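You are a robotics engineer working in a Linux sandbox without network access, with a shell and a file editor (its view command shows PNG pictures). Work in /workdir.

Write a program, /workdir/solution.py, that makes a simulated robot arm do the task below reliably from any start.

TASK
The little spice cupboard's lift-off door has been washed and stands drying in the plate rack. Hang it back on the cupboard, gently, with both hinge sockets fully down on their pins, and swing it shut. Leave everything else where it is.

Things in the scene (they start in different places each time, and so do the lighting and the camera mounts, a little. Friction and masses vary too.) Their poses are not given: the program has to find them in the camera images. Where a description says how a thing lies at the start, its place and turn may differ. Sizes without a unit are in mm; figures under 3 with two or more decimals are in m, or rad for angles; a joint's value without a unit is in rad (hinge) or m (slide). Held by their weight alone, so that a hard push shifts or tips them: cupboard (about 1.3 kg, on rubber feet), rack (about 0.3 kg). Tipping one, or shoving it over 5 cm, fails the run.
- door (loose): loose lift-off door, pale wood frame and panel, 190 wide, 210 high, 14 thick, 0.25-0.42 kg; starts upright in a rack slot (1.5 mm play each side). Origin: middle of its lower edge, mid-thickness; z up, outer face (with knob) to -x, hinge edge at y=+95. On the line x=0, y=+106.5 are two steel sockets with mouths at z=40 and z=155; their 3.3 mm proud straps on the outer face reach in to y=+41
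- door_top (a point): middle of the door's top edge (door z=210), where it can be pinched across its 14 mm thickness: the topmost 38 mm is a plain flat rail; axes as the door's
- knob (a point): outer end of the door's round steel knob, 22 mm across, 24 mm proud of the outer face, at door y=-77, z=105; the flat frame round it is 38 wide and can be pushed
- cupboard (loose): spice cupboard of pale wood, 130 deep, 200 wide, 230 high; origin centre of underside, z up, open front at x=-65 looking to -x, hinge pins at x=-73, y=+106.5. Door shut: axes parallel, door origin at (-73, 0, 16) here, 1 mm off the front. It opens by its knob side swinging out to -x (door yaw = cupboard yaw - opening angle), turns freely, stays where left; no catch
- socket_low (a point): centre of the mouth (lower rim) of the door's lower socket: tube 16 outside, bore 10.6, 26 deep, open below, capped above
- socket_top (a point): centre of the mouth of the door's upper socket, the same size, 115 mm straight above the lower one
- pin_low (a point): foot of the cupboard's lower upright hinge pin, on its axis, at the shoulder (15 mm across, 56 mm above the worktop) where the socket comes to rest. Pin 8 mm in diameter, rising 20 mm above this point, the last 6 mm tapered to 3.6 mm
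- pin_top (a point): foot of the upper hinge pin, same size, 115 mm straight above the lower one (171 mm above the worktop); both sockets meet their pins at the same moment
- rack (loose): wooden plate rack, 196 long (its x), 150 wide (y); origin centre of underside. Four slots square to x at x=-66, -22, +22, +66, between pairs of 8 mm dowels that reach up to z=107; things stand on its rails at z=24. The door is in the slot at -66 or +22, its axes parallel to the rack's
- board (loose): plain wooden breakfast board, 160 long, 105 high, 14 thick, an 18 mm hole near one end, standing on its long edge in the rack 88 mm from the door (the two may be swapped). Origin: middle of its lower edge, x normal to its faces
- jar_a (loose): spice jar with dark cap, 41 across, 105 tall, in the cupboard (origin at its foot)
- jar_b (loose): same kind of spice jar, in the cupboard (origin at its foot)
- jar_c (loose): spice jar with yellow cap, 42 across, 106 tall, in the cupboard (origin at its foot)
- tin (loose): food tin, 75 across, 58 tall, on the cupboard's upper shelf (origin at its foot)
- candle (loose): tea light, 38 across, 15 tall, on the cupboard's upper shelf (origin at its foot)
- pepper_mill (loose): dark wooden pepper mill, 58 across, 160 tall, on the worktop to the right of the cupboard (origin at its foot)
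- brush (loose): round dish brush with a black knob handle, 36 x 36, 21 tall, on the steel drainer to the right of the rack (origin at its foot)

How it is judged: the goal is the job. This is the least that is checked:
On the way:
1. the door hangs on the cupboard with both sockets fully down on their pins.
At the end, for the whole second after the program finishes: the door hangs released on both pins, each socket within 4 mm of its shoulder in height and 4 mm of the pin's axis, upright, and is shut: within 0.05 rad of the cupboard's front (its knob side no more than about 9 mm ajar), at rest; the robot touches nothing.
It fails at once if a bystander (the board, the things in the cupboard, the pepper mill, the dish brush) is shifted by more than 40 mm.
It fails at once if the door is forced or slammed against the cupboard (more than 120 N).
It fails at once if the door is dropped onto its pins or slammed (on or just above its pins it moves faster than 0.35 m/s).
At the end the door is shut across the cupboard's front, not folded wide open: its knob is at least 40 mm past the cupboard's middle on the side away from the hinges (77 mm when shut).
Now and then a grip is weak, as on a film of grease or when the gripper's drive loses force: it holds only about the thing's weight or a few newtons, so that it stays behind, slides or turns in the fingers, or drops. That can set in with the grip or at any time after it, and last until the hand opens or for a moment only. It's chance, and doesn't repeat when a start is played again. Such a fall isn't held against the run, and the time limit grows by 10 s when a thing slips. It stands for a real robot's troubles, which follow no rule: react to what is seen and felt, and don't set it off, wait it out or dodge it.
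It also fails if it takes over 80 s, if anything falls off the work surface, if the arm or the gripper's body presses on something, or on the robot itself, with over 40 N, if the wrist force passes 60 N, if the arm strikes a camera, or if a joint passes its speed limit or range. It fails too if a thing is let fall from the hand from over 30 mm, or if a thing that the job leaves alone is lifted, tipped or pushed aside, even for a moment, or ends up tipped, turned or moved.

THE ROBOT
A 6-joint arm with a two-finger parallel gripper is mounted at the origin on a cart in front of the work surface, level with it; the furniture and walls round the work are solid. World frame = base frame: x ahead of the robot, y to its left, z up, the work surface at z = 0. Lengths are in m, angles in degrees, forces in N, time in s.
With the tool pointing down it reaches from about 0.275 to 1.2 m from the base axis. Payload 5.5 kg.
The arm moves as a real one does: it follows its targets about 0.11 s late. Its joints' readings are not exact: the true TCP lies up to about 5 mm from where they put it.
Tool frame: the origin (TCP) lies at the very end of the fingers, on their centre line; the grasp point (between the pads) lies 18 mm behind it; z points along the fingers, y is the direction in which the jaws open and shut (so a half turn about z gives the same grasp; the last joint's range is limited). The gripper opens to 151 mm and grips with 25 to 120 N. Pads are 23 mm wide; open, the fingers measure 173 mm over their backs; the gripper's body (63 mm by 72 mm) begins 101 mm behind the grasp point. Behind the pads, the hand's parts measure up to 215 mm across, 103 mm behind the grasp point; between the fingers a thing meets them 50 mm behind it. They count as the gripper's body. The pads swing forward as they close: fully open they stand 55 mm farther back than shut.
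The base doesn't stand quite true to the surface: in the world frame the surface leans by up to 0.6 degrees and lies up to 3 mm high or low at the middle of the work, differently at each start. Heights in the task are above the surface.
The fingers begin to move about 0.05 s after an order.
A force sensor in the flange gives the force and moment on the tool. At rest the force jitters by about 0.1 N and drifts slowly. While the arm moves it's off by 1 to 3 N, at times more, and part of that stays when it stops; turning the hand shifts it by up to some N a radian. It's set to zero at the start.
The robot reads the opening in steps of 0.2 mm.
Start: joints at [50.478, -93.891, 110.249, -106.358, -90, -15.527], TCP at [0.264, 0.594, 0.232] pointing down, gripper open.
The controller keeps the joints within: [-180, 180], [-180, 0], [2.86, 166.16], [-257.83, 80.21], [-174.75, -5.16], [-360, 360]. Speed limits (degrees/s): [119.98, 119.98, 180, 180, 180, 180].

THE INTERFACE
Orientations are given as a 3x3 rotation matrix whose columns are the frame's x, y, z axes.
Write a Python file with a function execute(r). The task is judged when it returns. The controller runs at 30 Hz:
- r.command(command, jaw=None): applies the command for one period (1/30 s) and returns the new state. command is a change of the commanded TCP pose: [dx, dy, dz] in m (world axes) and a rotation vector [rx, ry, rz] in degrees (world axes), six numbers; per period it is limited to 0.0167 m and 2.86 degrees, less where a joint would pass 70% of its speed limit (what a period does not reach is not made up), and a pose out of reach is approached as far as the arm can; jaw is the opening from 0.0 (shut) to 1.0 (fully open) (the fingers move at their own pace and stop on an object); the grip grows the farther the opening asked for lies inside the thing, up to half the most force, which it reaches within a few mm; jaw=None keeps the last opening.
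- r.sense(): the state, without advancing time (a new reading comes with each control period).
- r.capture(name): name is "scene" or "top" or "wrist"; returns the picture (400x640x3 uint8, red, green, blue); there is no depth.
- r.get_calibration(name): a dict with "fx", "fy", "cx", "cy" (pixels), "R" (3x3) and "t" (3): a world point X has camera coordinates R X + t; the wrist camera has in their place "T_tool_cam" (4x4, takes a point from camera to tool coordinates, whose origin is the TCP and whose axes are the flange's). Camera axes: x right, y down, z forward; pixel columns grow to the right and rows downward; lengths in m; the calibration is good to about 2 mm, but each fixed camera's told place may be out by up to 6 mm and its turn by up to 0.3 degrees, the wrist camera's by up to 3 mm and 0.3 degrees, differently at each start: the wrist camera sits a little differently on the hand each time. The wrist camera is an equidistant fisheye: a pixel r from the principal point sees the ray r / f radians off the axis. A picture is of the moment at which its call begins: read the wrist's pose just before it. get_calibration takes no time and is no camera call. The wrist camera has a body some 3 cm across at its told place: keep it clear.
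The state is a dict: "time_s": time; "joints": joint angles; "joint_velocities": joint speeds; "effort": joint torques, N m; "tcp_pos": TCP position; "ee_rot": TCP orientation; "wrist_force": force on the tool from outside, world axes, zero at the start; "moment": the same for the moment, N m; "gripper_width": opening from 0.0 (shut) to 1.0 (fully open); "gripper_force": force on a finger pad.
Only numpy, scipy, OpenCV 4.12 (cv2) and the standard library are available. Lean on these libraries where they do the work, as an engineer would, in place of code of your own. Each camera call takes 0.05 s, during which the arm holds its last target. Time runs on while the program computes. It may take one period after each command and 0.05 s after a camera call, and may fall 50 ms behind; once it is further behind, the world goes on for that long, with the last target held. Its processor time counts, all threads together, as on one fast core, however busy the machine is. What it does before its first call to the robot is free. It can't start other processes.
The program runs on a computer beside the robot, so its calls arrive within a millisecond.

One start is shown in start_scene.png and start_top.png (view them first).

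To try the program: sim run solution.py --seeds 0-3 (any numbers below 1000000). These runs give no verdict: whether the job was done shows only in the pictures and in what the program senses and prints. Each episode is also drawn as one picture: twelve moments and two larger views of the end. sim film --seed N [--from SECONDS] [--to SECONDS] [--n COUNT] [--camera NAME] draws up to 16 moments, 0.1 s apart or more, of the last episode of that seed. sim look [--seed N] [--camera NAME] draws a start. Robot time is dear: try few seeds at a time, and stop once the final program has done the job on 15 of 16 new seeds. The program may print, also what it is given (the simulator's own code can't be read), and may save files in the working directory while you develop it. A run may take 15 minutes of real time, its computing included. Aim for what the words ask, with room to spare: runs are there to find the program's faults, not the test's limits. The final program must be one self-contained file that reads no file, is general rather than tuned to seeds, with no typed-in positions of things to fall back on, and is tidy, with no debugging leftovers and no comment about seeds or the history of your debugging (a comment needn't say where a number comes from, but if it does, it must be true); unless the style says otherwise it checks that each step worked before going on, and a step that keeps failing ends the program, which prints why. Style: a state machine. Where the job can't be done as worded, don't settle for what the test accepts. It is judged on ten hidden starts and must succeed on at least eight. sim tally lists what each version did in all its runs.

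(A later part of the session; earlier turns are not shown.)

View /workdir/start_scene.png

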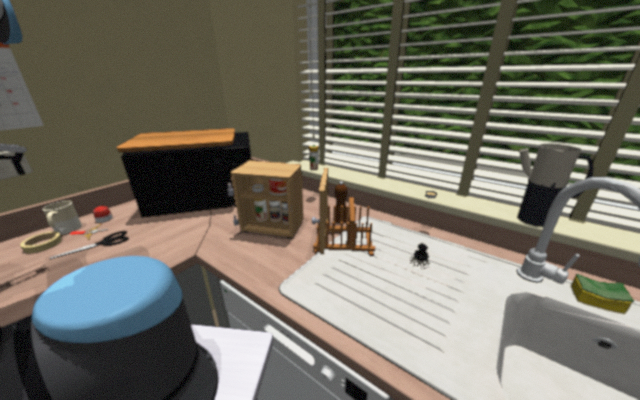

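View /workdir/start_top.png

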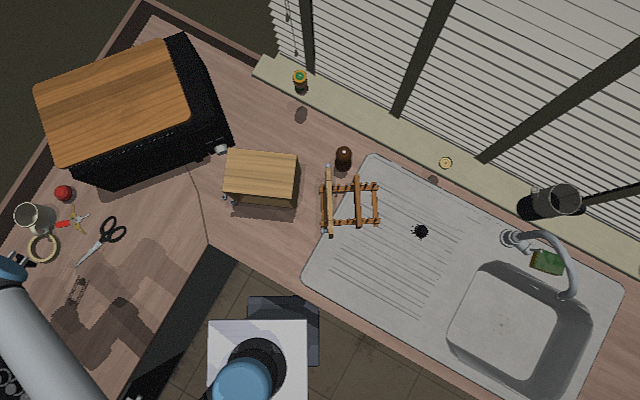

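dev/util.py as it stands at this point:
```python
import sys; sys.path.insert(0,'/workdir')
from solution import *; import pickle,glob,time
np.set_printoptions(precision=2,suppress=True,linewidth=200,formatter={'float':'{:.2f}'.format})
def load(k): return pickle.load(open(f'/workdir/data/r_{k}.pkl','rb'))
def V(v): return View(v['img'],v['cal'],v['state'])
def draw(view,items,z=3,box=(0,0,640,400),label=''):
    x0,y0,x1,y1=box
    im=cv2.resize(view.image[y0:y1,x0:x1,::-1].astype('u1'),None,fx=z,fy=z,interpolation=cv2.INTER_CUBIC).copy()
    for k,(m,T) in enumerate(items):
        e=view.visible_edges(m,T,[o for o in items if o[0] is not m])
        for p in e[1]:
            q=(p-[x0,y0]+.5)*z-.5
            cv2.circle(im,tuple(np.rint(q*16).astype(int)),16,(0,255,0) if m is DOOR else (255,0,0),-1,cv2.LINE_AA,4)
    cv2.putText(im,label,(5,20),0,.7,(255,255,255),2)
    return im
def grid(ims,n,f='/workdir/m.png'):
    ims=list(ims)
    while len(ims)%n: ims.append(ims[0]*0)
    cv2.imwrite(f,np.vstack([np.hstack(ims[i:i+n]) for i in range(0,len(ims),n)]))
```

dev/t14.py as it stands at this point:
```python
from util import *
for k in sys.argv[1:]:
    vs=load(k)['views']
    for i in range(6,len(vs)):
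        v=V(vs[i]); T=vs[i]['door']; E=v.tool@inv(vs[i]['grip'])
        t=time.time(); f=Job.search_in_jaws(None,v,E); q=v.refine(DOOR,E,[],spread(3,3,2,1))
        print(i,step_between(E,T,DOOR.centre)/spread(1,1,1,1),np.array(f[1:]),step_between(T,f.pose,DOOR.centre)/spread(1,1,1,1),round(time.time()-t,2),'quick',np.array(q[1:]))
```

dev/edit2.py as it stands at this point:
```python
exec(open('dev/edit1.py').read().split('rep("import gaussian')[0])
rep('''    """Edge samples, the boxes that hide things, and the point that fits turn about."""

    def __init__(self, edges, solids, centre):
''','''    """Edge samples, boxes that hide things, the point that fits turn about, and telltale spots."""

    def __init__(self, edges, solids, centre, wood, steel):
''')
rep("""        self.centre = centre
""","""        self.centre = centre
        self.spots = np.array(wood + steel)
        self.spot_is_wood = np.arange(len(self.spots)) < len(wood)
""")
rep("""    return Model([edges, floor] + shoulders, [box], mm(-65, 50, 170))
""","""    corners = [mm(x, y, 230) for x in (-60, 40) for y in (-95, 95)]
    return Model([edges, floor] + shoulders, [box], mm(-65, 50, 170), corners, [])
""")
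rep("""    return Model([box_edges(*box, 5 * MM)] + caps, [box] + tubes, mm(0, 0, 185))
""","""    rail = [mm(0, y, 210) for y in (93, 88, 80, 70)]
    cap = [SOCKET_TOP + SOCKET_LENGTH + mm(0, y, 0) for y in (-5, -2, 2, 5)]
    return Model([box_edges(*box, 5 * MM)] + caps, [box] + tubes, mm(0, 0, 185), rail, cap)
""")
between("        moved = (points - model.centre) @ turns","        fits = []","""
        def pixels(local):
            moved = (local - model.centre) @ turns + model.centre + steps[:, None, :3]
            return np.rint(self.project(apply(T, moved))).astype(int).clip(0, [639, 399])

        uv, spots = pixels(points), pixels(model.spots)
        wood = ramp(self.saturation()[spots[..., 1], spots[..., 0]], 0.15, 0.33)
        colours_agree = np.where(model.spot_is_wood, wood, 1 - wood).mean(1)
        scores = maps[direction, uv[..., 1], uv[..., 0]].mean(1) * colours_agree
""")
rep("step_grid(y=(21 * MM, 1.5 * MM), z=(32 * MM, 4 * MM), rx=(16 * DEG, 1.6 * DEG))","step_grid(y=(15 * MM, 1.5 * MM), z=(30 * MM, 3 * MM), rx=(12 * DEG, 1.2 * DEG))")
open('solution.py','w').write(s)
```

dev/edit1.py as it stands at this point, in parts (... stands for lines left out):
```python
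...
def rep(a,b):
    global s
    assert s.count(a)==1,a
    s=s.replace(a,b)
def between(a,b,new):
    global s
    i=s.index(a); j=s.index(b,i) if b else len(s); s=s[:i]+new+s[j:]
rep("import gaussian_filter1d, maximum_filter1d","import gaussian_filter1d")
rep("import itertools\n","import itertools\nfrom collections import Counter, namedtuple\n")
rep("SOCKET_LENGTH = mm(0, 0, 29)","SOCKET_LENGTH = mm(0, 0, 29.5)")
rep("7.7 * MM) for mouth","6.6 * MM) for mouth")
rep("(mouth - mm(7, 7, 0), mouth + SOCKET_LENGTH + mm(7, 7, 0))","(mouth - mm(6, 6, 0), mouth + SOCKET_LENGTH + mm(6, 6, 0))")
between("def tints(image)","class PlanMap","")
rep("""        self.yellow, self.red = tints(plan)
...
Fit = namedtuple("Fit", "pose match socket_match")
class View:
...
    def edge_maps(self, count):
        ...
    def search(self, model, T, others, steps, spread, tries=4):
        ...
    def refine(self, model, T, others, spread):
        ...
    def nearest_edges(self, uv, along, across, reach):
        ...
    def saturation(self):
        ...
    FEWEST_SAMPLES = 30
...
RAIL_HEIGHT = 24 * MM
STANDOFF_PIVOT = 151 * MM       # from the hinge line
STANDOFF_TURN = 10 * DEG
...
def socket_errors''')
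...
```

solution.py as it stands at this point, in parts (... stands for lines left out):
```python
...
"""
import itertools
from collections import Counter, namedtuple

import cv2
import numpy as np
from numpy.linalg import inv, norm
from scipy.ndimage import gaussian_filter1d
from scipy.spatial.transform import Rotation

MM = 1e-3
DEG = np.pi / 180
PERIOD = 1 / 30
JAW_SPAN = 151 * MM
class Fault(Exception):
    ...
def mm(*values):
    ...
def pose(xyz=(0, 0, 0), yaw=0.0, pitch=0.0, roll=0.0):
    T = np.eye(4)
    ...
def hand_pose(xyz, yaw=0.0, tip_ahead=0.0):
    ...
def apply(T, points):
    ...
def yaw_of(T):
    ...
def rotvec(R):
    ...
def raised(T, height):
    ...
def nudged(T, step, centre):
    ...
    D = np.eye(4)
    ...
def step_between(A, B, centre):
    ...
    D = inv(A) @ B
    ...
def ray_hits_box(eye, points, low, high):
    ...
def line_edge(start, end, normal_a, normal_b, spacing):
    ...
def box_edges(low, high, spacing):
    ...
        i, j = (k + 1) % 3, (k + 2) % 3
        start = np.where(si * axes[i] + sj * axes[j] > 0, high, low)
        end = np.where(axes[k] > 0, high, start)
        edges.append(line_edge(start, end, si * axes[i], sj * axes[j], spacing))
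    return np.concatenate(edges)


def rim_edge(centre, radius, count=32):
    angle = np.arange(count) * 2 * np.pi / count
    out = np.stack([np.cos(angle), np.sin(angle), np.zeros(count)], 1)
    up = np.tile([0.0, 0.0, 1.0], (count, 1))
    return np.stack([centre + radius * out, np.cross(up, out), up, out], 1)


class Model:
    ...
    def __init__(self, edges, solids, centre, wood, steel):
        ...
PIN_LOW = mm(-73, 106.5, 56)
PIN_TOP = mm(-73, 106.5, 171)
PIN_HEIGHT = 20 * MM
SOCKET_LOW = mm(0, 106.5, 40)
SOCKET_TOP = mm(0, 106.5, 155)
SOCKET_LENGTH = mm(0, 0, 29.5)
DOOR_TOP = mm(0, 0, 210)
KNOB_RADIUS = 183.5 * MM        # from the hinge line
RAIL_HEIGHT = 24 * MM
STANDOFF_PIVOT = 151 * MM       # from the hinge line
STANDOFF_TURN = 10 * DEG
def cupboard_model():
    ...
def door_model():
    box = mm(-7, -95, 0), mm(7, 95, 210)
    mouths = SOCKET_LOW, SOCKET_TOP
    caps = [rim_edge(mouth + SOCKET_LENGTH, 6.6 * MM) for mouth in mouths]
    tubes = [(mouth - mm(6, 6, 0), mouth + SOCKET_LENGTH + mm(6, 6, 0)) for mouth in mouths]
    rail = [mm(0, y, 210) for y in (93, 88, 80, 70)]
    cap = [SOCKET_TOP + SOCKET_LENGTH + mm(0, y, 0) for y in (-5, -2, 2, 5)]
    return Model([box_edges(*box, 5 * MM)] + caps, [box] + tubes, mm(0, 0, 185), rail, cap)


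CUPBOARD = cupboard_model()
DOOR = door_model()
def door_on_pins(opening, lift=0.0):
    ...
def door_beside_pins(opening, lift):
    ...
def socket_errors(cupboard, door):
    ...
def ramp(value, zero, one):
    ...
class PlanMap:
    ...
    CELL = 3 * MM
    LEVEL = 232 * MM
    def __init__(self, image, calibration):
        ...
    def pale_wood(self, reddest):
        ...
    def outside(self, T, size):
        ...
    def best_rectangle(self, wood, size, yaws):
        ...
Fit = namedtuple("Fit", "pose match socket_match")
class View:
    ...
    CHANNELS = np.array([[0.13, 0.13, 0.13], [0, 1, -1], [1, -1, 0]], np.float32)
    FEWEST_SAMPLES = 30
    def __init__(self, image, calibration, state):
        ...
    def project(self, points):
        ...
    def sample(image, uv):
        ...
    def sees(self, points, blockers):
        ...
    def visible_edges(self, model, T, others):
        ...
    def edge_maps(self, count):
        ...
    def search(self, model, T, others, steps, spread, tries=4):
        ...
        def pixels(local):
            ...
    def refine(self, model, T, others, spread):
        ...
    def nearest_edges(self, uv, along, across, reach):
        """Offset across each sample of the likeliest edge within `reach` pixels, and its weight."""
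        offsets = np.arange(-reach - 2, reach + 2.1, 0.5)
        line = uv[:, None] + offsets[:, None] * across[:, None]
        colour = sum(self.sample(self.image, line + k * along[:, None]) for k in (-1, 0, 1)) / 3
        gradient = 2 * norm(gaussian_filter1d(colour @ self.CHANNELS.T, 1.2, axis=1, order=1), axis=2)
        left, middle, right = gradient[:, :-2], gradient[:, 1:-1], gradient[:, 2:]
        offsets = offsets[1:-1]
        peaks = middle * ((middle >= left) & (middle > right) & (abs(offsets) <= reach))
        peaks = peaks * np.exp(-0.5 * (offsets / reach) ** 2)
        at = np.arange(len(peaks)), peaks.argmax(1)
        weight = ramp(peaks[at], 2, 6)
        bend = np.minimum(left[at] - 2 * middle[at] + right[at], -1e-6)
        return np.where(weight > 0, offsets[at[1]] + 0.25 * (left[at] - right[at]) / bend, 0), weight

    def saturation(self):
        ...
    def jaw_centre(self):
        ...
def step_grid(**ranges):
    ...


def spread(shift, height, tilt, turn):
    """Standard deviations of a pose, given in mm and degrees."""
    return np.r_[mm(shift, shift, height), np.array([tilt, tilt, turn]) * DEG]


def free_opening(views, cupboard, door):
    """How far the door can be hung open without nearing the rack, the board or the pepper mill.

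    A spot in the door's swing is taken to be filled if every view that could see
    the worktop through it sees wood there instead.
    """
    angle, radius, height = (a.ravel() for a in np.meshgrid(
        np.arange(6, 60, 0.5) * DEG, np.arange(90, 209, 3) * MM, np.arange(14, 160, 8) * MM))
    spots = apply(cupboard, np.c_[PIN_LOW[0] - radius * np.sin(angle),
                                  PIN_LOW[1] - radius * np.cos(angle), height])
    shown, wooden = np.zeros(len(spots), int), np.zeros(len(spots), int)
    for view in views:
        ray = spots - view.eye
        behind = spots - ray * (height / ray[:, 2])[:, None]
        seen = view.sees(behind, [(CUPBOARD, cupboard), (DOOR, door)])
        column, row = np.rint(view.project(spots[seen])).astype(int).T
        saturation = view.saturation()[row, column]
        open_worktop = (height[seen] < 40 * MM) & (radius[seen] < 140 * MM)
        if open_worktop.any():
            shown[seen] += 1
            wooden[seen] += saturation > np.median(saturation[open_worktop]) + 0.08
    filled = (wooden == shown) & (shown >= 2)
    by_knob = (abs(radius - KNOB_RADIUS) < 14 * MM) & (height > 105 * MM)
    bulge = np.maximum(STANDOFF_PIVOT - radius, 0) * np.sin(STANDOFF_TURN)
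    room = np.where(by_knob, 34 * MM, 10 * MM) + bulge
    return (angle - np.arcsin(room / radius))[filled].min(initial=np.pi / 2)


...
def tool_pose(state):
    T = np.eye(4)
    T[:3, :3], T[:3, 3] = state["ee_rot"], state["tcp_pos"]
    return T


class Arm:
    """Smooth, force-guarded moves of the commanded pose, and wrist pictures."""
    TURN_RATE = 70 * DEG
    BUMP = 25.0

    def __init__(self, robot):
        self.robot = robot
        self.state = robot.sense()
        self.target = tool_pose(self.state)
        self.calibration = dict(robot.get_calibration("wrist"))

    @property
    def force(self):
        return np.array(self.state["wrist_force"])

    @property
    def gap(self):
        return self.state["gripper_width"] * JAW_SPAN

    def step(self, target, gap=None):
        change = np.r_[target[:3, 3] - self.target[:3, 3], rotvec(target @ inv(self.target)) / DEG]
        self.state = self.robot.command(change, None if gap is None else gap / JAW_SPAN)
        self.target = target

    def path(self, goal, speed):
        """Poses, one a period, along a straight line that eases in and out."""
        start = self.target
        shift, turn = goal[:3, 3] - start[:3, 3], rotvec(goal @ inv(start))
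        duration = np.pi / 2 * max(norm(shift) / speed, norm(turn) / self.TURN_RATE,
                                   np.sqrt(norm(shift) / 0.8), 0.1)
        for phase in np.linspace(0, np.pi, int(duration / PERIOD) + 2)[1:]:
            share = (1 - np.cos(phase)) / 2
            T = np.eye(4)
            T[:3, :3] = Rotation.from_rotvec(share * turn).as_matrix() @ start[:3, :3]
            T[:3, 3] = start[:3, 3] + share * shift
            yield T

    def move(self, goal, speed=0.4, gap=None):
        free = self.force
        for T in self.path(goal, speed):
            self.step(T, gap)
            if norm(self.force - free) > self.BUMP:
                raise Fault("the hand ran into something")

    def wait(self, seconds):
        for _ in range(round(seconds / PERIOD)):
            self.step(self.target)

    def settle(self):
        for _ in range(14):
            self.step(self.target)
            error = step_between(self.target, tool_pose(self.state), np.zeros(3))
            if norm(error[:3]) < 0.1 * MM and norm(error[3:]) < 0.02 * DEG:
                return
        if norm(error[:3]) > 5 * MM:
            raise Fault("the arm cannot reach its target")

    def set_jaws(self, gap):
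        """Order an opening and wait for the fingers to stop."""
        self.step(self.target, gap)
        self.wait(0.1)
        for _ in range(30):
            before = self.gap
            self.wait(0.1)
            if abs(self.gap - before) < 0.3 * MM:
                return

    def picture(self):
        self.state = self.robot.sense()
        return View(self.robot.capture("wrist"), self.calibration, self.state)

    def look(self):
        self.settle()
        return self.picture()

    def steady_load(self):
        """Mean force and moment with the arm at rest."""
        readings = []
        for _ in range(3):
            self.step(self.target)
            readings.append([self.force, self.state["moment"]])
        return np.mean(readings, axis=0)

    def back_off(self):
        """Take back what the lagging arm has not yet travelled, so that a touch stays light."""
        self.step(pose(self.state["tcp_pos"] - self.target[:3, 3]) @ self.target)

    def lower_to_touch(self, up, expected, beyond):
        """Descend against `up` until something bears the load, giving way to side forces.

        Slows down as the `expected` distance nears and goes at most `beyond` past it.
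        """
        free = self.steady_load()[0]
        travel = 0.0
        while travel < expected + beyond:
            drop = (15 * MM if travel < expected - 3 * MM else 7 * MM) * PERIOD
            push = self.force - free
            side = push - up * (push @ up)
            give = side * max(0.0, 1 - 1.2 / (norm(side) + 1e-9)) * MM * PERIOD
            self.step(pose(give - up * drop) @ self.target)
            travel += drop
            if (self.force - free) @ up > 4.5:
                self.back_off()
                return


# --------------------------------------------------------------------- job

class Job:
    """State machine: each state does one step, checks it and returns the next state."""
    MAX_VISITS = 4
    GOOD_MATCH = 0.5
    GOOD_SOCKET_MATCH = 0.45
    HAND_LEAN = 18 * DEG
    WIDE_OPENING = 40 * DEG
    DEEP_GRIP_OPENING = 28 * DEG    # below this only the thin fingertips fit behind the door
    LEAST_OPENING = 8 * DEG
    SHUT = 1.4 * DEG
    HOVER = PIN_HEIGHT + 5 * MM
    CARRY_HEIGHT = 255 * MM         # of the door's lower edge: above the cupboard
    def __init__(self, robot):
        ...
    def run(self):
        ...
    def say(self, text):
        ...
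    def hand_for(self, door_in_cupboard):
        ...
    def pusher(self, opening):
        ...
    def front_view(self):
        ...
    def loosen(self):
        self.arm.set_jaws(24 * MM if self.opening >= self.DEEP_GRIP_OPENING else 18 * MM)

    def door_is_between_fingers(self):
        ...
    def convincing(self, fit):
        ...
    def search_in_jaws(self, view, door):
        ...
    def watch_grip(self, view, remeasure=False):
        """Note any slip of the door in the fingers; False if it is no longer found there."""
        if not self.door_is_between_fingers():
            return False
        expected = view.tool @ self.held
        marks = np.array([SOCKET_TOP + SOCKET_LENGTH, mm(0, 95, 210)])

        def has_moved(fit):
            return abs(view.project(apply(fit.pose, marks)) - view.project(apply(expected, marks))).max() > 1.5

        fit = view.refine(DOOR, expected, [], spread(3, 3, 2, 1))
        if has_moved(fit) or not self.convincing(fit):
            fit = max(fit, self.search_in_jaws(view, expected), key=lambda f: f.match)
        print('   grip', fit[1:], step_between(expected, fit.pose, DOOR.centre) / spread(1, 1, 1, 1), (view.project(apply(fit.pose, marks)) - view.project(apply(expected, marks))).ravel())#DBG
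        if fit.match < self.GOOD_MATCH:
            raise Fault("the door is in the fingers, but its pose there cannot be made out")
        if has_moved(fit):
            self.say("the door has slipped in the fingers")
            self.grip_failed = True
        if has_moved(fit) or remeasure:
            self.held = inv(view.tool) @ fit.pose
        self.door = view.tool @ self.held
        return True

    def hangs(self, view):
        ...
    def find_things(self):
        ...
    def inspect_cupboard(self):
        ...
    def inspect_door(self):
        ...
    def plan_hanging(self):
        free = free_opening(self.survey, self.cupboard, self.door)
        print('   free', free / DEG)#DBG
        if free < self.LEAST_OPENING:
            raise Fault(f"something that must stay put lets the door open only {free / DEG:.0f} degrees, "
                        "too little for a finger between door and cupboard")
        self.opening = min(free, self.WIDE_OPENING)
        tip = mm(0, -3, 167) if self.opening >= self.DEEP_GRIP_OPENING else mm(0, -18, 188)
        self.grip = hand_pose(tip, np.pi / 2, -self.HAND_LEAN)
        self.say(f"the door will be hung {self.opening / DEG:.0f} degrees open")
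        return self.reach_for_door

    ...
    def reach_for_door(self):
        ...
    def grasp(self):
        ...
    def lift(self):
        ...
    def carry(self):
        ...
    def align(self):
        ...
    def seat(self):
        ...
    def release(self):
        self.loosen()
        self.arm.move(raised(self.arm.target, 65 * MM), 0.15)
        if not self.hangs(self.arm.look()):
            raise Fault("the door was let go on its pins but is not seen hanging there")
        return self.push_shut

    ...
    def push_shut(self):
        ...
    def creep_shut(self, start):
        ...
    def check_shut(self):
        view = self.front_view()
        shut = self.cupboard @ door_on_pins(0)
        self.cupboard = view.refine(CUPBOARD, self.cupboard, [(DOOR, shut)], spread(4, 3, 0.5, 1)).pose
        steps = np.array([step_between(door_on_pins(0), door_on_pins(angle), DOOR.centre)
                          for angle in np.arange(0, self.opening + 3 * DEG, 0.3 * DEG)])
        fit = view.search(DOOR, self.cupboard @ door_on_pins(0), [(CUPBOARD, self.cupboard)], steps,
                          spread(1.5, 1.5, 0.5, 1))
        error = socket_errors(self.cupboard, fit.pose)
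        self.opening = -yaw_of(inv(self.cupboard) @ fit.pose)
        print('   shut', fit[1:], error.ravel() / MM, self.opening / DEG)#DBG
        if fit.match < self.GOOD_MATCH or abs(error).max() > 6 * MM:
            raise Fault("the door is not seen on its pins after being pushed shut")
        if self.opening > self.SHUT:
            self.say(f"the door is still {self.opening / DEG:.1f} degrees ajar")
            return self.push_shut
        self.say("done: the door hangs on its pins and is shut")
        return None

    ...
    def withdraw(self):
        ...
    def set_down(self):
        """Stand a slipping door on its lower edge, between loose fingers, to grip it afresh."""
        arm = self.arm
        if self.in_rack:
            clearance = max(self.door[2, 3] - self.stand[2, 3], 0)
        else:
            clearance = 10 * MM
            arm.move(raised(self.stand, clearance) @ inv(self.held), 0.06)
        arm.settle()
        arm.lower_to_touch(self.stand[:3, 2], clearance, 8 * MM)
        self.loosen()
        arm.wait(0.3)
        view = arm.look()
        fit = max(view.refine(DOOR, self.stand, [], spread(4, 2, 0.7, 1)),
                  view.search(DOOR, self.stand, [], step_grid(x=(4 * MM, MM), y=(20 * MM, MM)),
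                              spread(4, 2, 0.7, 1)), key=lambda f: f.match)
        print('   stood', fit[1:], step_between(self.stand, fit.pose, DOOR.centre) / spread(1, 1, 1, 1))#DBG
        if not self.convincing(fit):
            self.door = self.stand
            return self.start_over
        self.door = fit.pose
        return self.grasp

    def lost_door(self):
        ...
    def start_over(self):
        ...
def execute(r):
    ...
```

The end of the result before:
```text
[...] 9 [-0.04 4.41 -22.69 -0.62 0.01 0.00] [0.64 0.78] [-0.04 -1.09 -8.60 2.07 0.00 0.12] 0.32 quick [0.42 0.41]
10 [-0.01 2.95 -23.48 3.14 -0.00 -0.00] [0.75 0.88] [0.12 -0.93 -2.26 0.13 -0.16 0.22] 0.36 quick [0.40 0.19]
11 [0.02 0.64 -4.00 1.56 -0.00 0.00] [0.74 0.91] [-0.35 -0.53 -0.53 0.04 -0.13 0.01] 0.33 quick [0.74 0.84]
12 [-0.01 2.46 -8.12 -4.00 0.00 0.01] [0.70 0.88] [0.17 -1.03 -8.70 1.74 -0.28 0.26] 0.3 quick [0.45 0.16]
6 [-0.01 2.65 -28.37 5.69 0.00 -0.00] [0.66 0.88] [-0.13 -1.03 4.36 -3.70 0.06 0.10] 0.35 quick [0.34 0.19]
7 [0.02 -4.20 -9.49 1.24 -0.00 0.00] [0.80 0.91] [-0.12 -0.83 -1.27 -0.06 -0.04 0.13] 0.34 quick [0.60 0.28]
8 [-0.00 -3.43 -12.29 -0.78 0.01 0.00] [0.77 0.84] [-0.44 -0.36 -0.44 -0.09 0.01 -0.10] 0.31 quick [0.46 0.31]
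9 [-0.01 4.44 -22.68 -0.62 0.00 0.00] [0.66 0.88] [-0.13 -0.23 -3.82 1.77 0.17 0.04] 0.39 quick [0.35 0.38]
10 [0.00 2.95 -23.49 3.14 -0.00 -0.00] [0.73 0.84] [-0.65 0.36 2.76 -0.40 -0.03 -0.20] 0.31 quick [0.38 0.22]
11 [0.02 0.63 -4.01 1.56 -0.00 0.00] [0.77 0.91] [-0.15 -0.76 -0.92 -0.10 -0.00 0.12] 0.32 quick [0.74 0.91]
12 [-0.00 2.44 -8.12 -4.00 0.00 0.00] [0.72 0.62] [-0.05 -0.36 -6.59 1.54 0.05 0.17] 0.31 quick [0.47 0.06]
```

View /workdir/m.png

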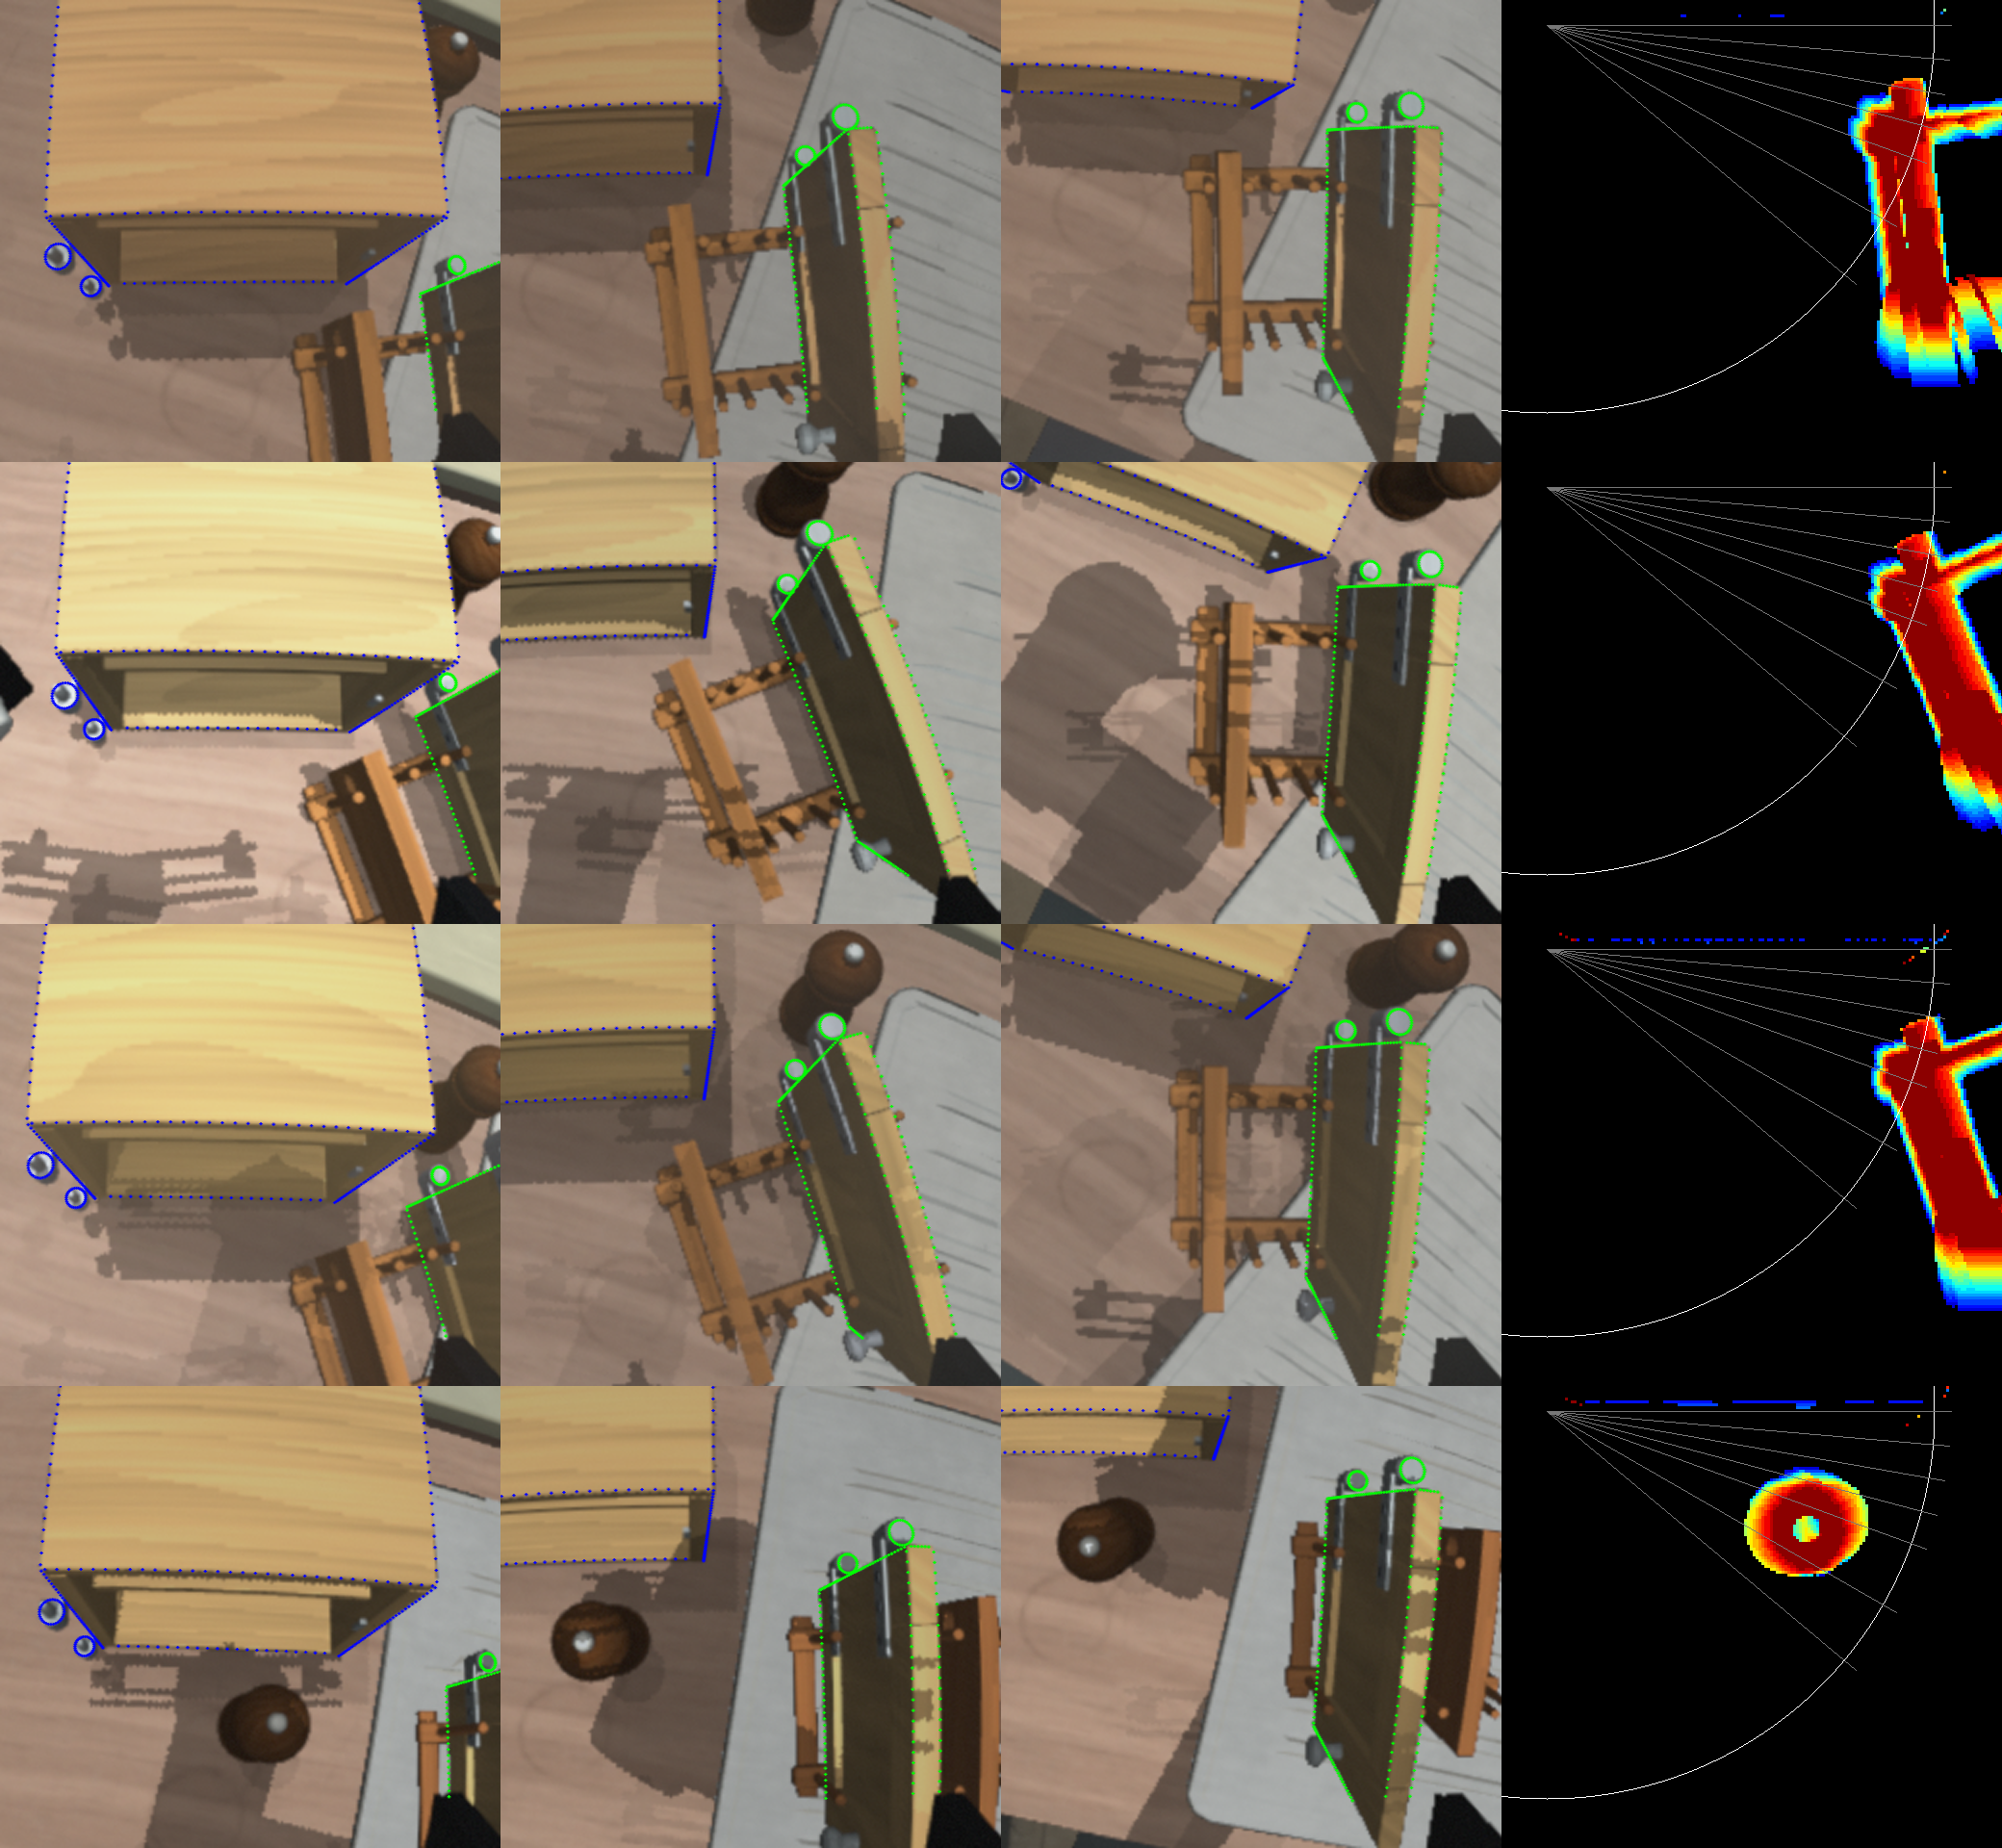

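```bash
cd /workdir; cat > dev/t15.py <<'E'
from util import *
ims=[]
for k,i in(('292592',5),('980626',7),('464396',9)):
    v=V(load(k)['views'][i]); Z,Y=np.meshgrid(np.arange(15,-75,-.125),np.arange(-38,38,.125)+(15 if i==5 else 8),indexing='ij')
    P=np.dstack([0*Y+11.5,Y,Z])*MM
    im=cv2.remap(v.image,v.project(apply(v.tool,P)).astype('f4'),None,cv2.INTER_CUBIC).clip(0,255); im=(255*(im/255)**.5).astype('u1')[...,::-1].copy()
    for z in range(0,-70,-10): r=int((15-z)*8); cv2.line(im,(0,r),(608,r),(0,255,0)); cv2.putText(im,str(z),(0,r),0,.5,(0,255,255))
    for y in range(0,45,5): c=int((y-Y[0,0])*8); cv2.line(im,(c,0),(c,720),(0,160,255)); cv2.putText(im,str(y),(c,15),0,.5,(0,255,255))
    ims.append(im)
grid(ims,3)
E
python3 dev/t15.py
```

View /workdir/m.png

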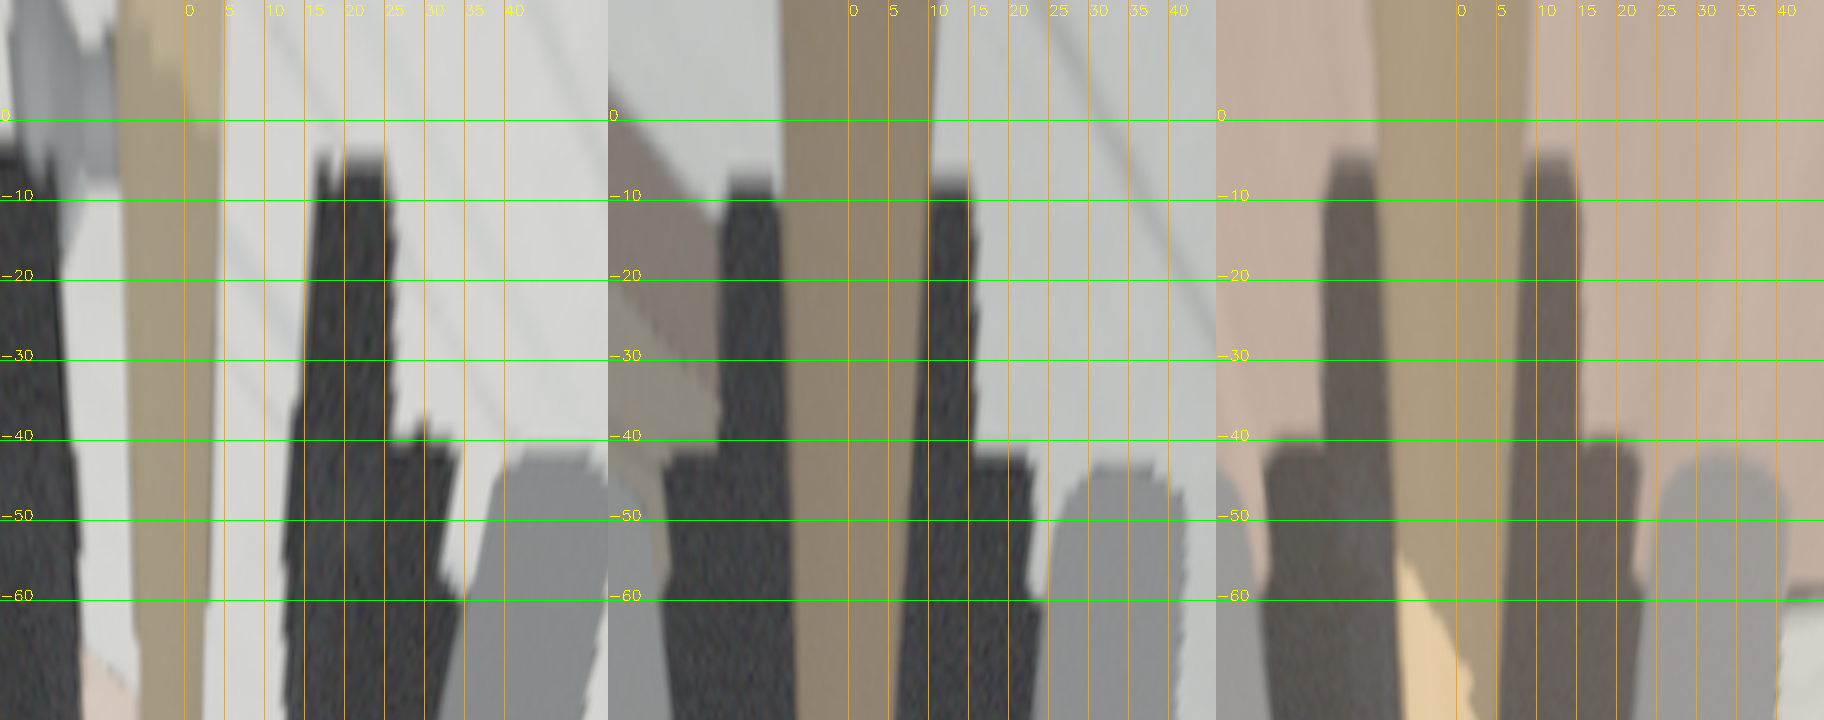

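```bash
cd /workdir; cat > dev/t16.py <<'E'
from util import *
ims=[]
for k,i in(('292592',11),('292592',10),('665856',6),('936939',9)):
    vs=load(k)['views']; v=V(vs[i]); T=v.refine(DOOR,vs[i]['door'],[],spread(3,3,2,1)).pose
    ims.append(draw(v,[(DOOR,T)],z=6,box=(280,0,360,160)))
grid(ims,4)
E
python3 dev/t16.py
cat > dev/t17.py <<'E'
from util import *
import solution
src=open('/workdir/solution.py').read()
vs=load('464396')['views']
f=src[src.index('def free_opening'):src.index('# ------',src.index('def free_opening'))].replace('    by_knob =','    print(np.c_[angle/DEG,radius/MM,height/MM,shown][filled])\n    by_knob =')
exec(f); print(free_opening([V(vs[2]),V(vs[3])],vs[4]['cupboard'],vs[4]['door'])/DEG)
E
python3 dev/t17.py | head -30
```

View /workdir/m.png

```text
[[9.50 93.00 134.00 2.00]]
-2.9638502690403006
```

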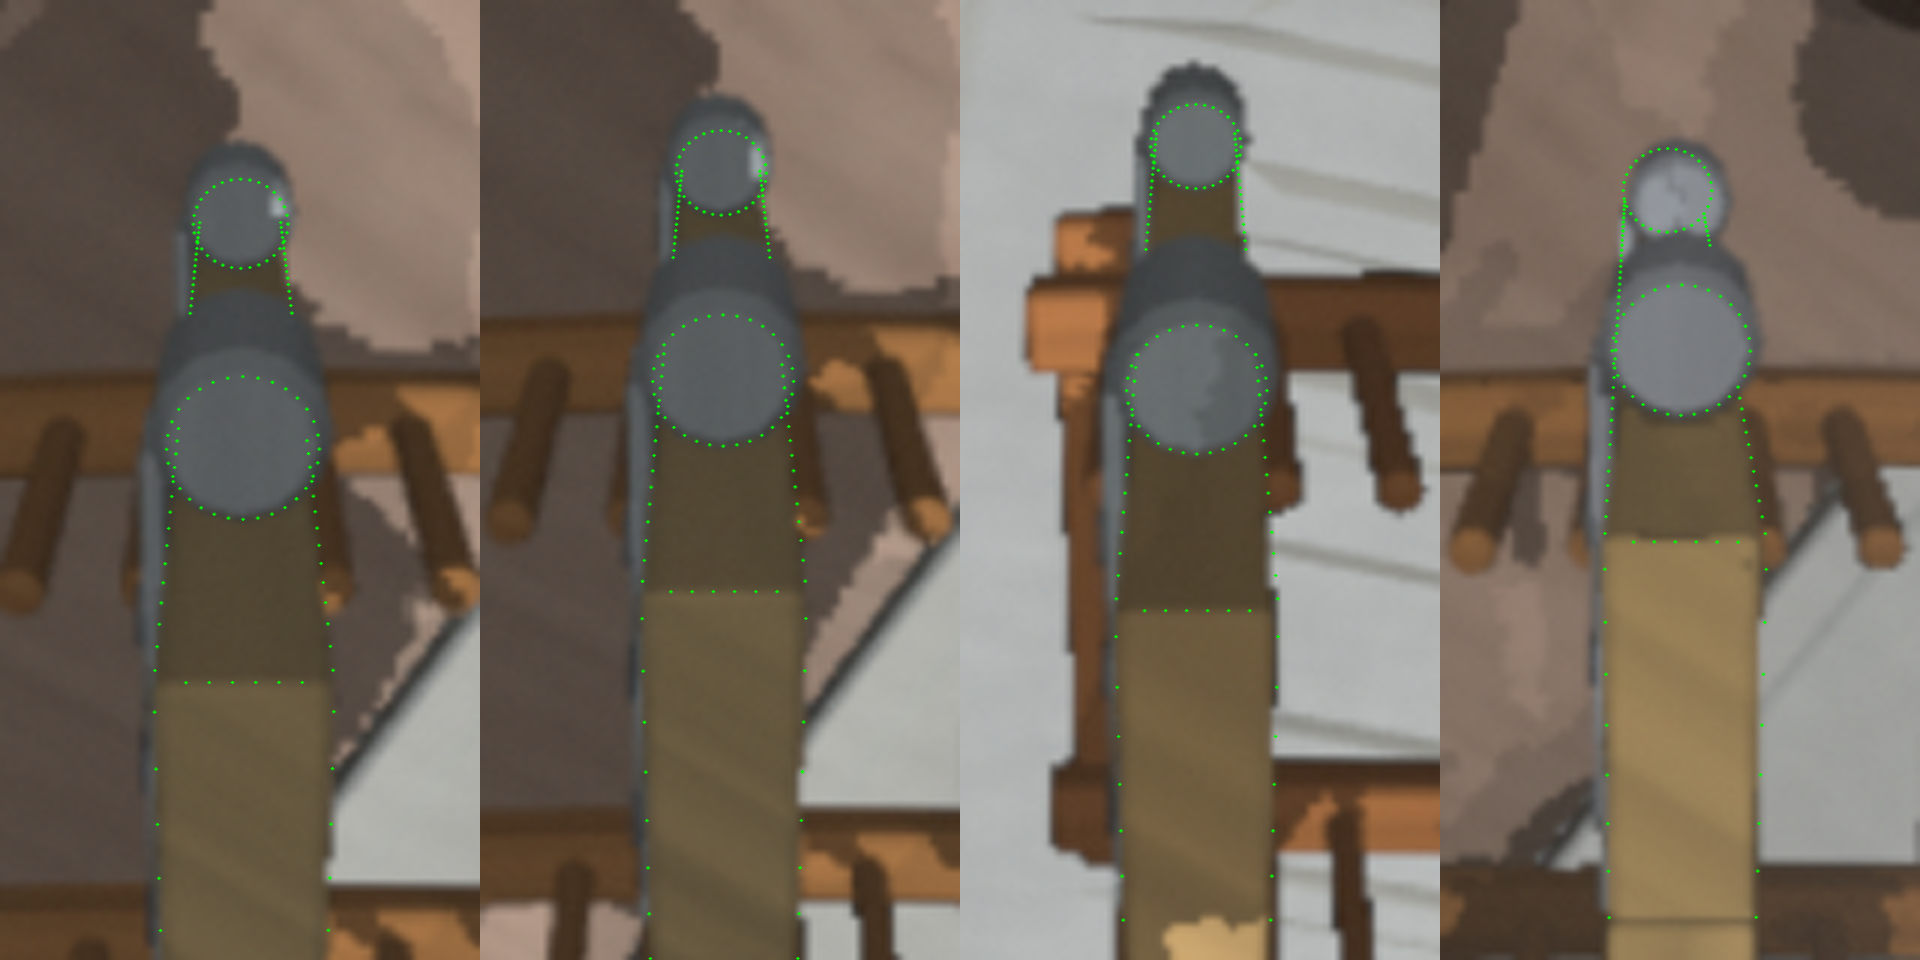

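```bash
cd /workdir; cat > dev/edit3.py <<'E'
exec(open('dev/edit1.py').read().split('rep("import gaussian')[0])
rep("import gaussian_filter1d","import binary_opening, gaussian_filter1d")
rep("""    tubes = [(mouth - mm(6, 6, 0), mouth + SOCKET_LENGTH + mm(6, 6, 0)) for mouth in mouths]
""","""    rims = [rim_edge(mouth, 8 * MM, facing=-1) for mouth in mouths]
    tubes = [(mouth - mm(8, 5.5, 0), mouth + SOCKET_LENGTH + mm(8, 5.5, 0)) for mouth in mouths]
""")
rep("5 * MM)] + caps, [box]","5 * MM)] + caps + rims, [box]")
rep("def rim_edge(centre, radius, count=32):","def rim_edge(centre, radius, facing=1, count=32):")
rep("[0.0, 0.0, 1.0], (count, 1))","[0.0, 0.0, facing], (count, 1))")
rep("ramp(peaks[at], 2, 6)","ramp(peaks[at], 1.5, 5)")
rep("""    angle, radius, height = (a.ravel() for a in np.meshgrid(
        np.arange(6, 60, 0.5) * DEG, np.arange(90, 209, 3) * MM, np.arange(14, 160, 8) * MM))
""","""    grid = np.meshgrid(np.arange(4, 60, 0.5) * DEG, np.arange(90, 211, 3) * MM, np.arange(14, 160, 8) * MM)
    angle, radius, height = (a.ravel() for a in grid)
""")
rep("""    filled = (wooden == shown) & (shown >= 2)
""","""    filled = ((wooden == shown) & (shown >= 2)).reshape(grid[0].shape)
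    filled = binary_opening(filled, np.ones((2, 3, 2))).ravel() & (radius < 206 * MM)
""")
rep("DEEP_GRIP_OPENING = 28","DEEP_GRIP_OPENING = 34")
rep("LEAST_OPENING = 8 *","LEAST_OPENING = 6.5 *")
rep("mm(0, -18, 188)","mm(0, -18, 186)")
rep("self.DEEP_GRIP_OPENING else 18 * MM","self.DEEP_GRIP_OPENING else 17 * MM")
rep("""            fit = max(fit, self.search_in_jaws(view, expected), key=lambda f: f.match)
""","""            found = self.search_in_jaws(view, expected)
            fit = found if found.match > fit.match + 0.05 else fit
""")
between("        if self.in_rack:\n            clearance","        self.loosen()\n        arm.wait(0.3)","""        over_stand = self.door[2, 3] - self.stand[2, 3]
        if not self.in_rack:
            arm.move(raised(self.stand, over_stand) @ inv(self.held), 0.06)
        arm.settle()
        farthest = arm.target[2, 3] - (self.stand @ self.grip)[2, 3] + 4 * MM
        arm.lower_to_touch(self.stand[:3, 2], farthest, 0)
""")
rep("""        if not self.hangs(self.arm.look()):
            raise Fault("the door was let go on its pins but is not seen hanging there")
        return self.push_shut
""","""        return self.push_shut if self.hangs(self.arm.look()) else self.check_shut
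""")
rep('"the door is not seen on its pins after being pushed shut"','"the door is not seen hanging on its pins"')
rep('''            raise Fault(f"something that must stay put lets the door open only {free / DEG:.0f} degrees, "
                        "too little for a finger between door and cupboard")''','''            raise Fault("the rack, the board or the pepper mill stands so close before the cupboard "
                        "that the door cannot be hung without pushing it; nothing has been touched")''')
open('solution.py','w').write(s)
E
python3 dev/edit3.py; python3 dev/t14.py 693741 292592 936939 665856
cat > dev/t18.py <<'E'
from util import *
for k in('693741','292592','936939','665856'):
    vs=load(k)['views']; print(free_opening([V(vs[i]) for i in(2,3,4)],vs[5]['cupboard'],vs[5]['door'])/DEG)
for k in('980626','464396'):
    vs=load(k)['views']; C=[(CUPBOARD,vs[4]['cupboard'])]; M=DOOR
    print(free_opening([V(vs[2]),V(vs[3])],vs[4]['cupboard'],vs[4]['door'])/DEG)
    T,q,_=V(vs[3]).refine(M,vs[4]['door'],C,spread(10,4,1,3))
    T2,q2,_=V(vs[4]).refine(M,T,C,spread(4,1.5,.4,1))
    print('  side',round(q,2),'above',round(q2,2),step_between(T,T2,M.centre)/spread(1,1,1,1))
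    H=inv(V(vs[5]).tool)@T2; o=[]
    for i in (5,6,7,8,9,10,11):
        v=V(vs[i]); T3,q,_=v.refine(M,v.tool@H,[],spread(3,3,2,1)); o.append(np.r_[step_between(v.tool@H,T3,M.centre)/spread(1,1,1,1),q])
    o=np.array(o); print('   ',o[:5].mean(0),o[:5].std(0),o[5:,3])
E
python3 dev/t18.py
```

```text
6 [-0.01 2.65 -28.37 5.69 0.00 -0.00] [0.95 1.00] [-0.31 -1.16 -2.91 0.04 -0.04 0.05] 0.45 quick [0.45 0.31]
7 [0.03 -4.20 -9.49 1.24 -0.00 0.00] [0.92 0.91] [-0.64 -0.39 0.02 -0.14 0.01 -0.11] 0.29 quick [0.85 0.84]
8 [-0.01 -3.43 -12.29 -0.78 0.01 0.00] [0.84 0.88] [-0.73 -0.38 -0.35 -0.03 0.06 -0.21] 0.3 quick [0.71 0.72]
9 [-0.02 4.44 -22.68 -0.62 0.00 0.00] [0.81 0.97] [-0.31 0.30 2.67 -0.25 0.10 -0.04] 0.32 quick [0.43 0.47]
10 [-0.01 2.91 -23.48 3.14 -0.00 -0.00] [0.93 0.94] [-0.47 -0.55 -0.98 -0.07 0.00 -0.06] 0.32 quick [0.42 0.19]
11 [0.03 0.62 -4.01 1.56 -0.00 0.00] [0.93 0.91] [-0.70 -0.72 -1.27 -0.06 -0.03 -0.14] 0.3 quick [0.92 0.91]
12 [-0.01 2.46 -8.14 -4.00 0.01 0.01] [0.92 1.00] [-1.01 -0.32 -0.39 -0.11 0.12 -0.34] 0.39 quick [0.49 0.25]
6 [-0.02 2.65 -28.36 5.69 0.00 -0.00] [0.79 0.66] [-0.00 -0.02 0.27 -0.17 -0.08 0.21] 0.3 quick [0.36 0.16]
7 [0.01 -4.23 -9.47 1.23 -0.00 0.00] [0.80 0.75] [-0.04 0.10 1.09 -0.24 -0.05 0.24] 0.32 quick [0.65 0.59]
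8 [-0.01 -3.42 -12.29 -0.78 0.01 0.00] [0.80 0.62] [0.01 -1.51 -4.90 0.27 -0.10 0.27] 0.31 quick [0.66 0.56]
9 [-0.02 4.44 -22.68 -0.62 0.00 0.00] [0.72 0.69] [0.06 -0.66 -2.76 0.10 -0.12 0.21] 0.31 quick [0.32 0.41]
10 [-0.01 2.95 -23.48 3.15 -0.00 -0.00] [0.76 0.69] [0.03 -0.51 -1.21 -0.07 -0.11 0.25] 0.31 quick [0.37 0.22]
11 [0.02 0.63 -4.01 1.56 -0.00 0.00] [0.76 0.72] [-0.00 -0.04 0.60 -0.17 -0.09 0.28] 0.33 quick [0.76 0.72]
12 [-0.01 2.44 -8.12 -4.00 0.00 0.00] [0.74 0.84] [-0.01 0.05 0.60 -0.08 -0.02 0.17] 0.31 quick [0.42 0.22]
6 [-0.02 2.66 -28.37 5.69 0.00 -0.00] [0.87 0.91] [0.12 -0.98 -1.97 -0.04 -0.15 0.24] 0.31 quick [0.41 0.22]
7 [0.01 -4.22 -9.47 1.23 -0.00 0.00] [0.88 0.91] [-0.35 -0.37 0.43 -0.19 -0.13 -0.01] 0.31 quick [0.78 0.81]
8 [-0.02 -3.41 -12.30 -0.78 0.01 0.00] [0.84 0.88] [-0.47 -0.38 0.11 -0.05 -0.07 -0.12] 0.31 quick [0.68 0.66]
9 [-0.04 4.41 -22.69 -0.62 0.01 0.00] [0.74 0.88] [0.12 -0.57 -2.05 0.31 -0.09 0.20] 0.31 quick [0.35 0.31]
10 [-0.01 2.95 -23.48 3.14 -0.00 -0.00] [0.89 0.88] [-0.01 -0.04 1.03 -0.22 -0.14 0.14] 0.31 quick [0.40 0.09]
11 [0.02 0.64 -4.00 1.56 -0.00 0.00] [0.88 0.91] [-0.30 -0.30 0.51 -0.16 -0.13 0.04] 0.39 quick [0.87 0.88]
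12 [-0.01 2.46 -8.12 -4.00 0.00 0.01] [0.66 0.81] [0.23 1.65 10.18 -0.75 -0.03 0.05] 0.31 quick [0.48 0.22]
6 [-0.01 2.65 -28.37 5.69 0.00 -0.00] [0.90 0.88] [-0.10 -1.38 -2.37 -0.01 -0.04 0.12] 0.32 quick [0.37 0.16]
7 [0.02 -4.20 -9.49 1.24 -0.00 0.00] [0.88 0.91] [0.01 -1.09 -2.06 -0.04 -0.03 0.21] 0.31 quick [0.69 0.50]
8 [-0.00 -3.43 -12.29 -0.78 0.01 0.00] [0.85 0.88] [-0.16 -0.52 -0.83 -0.13 0.01 0.08] 0.32 quick [0.59 0.22]
9 [-0.01 4.44 -22.68 -0.62 0.00 0.00] [0.75 0.84] [0.04 -0.56 -1.54 -0.10 -0.04 0.13] 0.32 quick [0.31 0.28]
10 [0.00 2.95 -23.49 3.14 -0.00 -0.00] [0.86 0.88] [-0.16 -1.25 -2.63 -0.02 -0.02 0.08] 0.35 quick [0.42 0.22]
11 [0.02 0.63 -4.01 1.56 -0.00 0.00] [0.85 0.91] [-0.13 -0.75 -0.87 -0.12 -0.01 0.13] 0.33 quick [0.85 0.91]
12 [-0.00 2.44 -8.12 -4.00 0.00 0.00] [0.74 0.84] [-0.45 -0.05 0.40 -0.19 0.17 -0.13] 0.34 quick [0.54 0.56]
-1.8635961462412827
-3.0413565447524427
0.9586434552475565
7.0314271090390195
90.0
  side 0.85 above 0.86 [-1.72 -0.35 0.34 0.30 0.10 -0.01]
    [0.22 0.04 0.94 0.03 0.03 -0.06 0.90] [0.10 0.04 0.11 0.03 0.05 0.07 0.05] [0.61 1.76]
90.0
  side 0.86 above 0.81 [-1.47 -0.90 -0.06 0.17 0.09 0.05]
    [-0.33 -0.04 -0.00 0.02 -0.20 0.12 0.88] [0.06 0.05 0.17 0.03 0.03 0.03 0.02] [1.14 2.18]
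```

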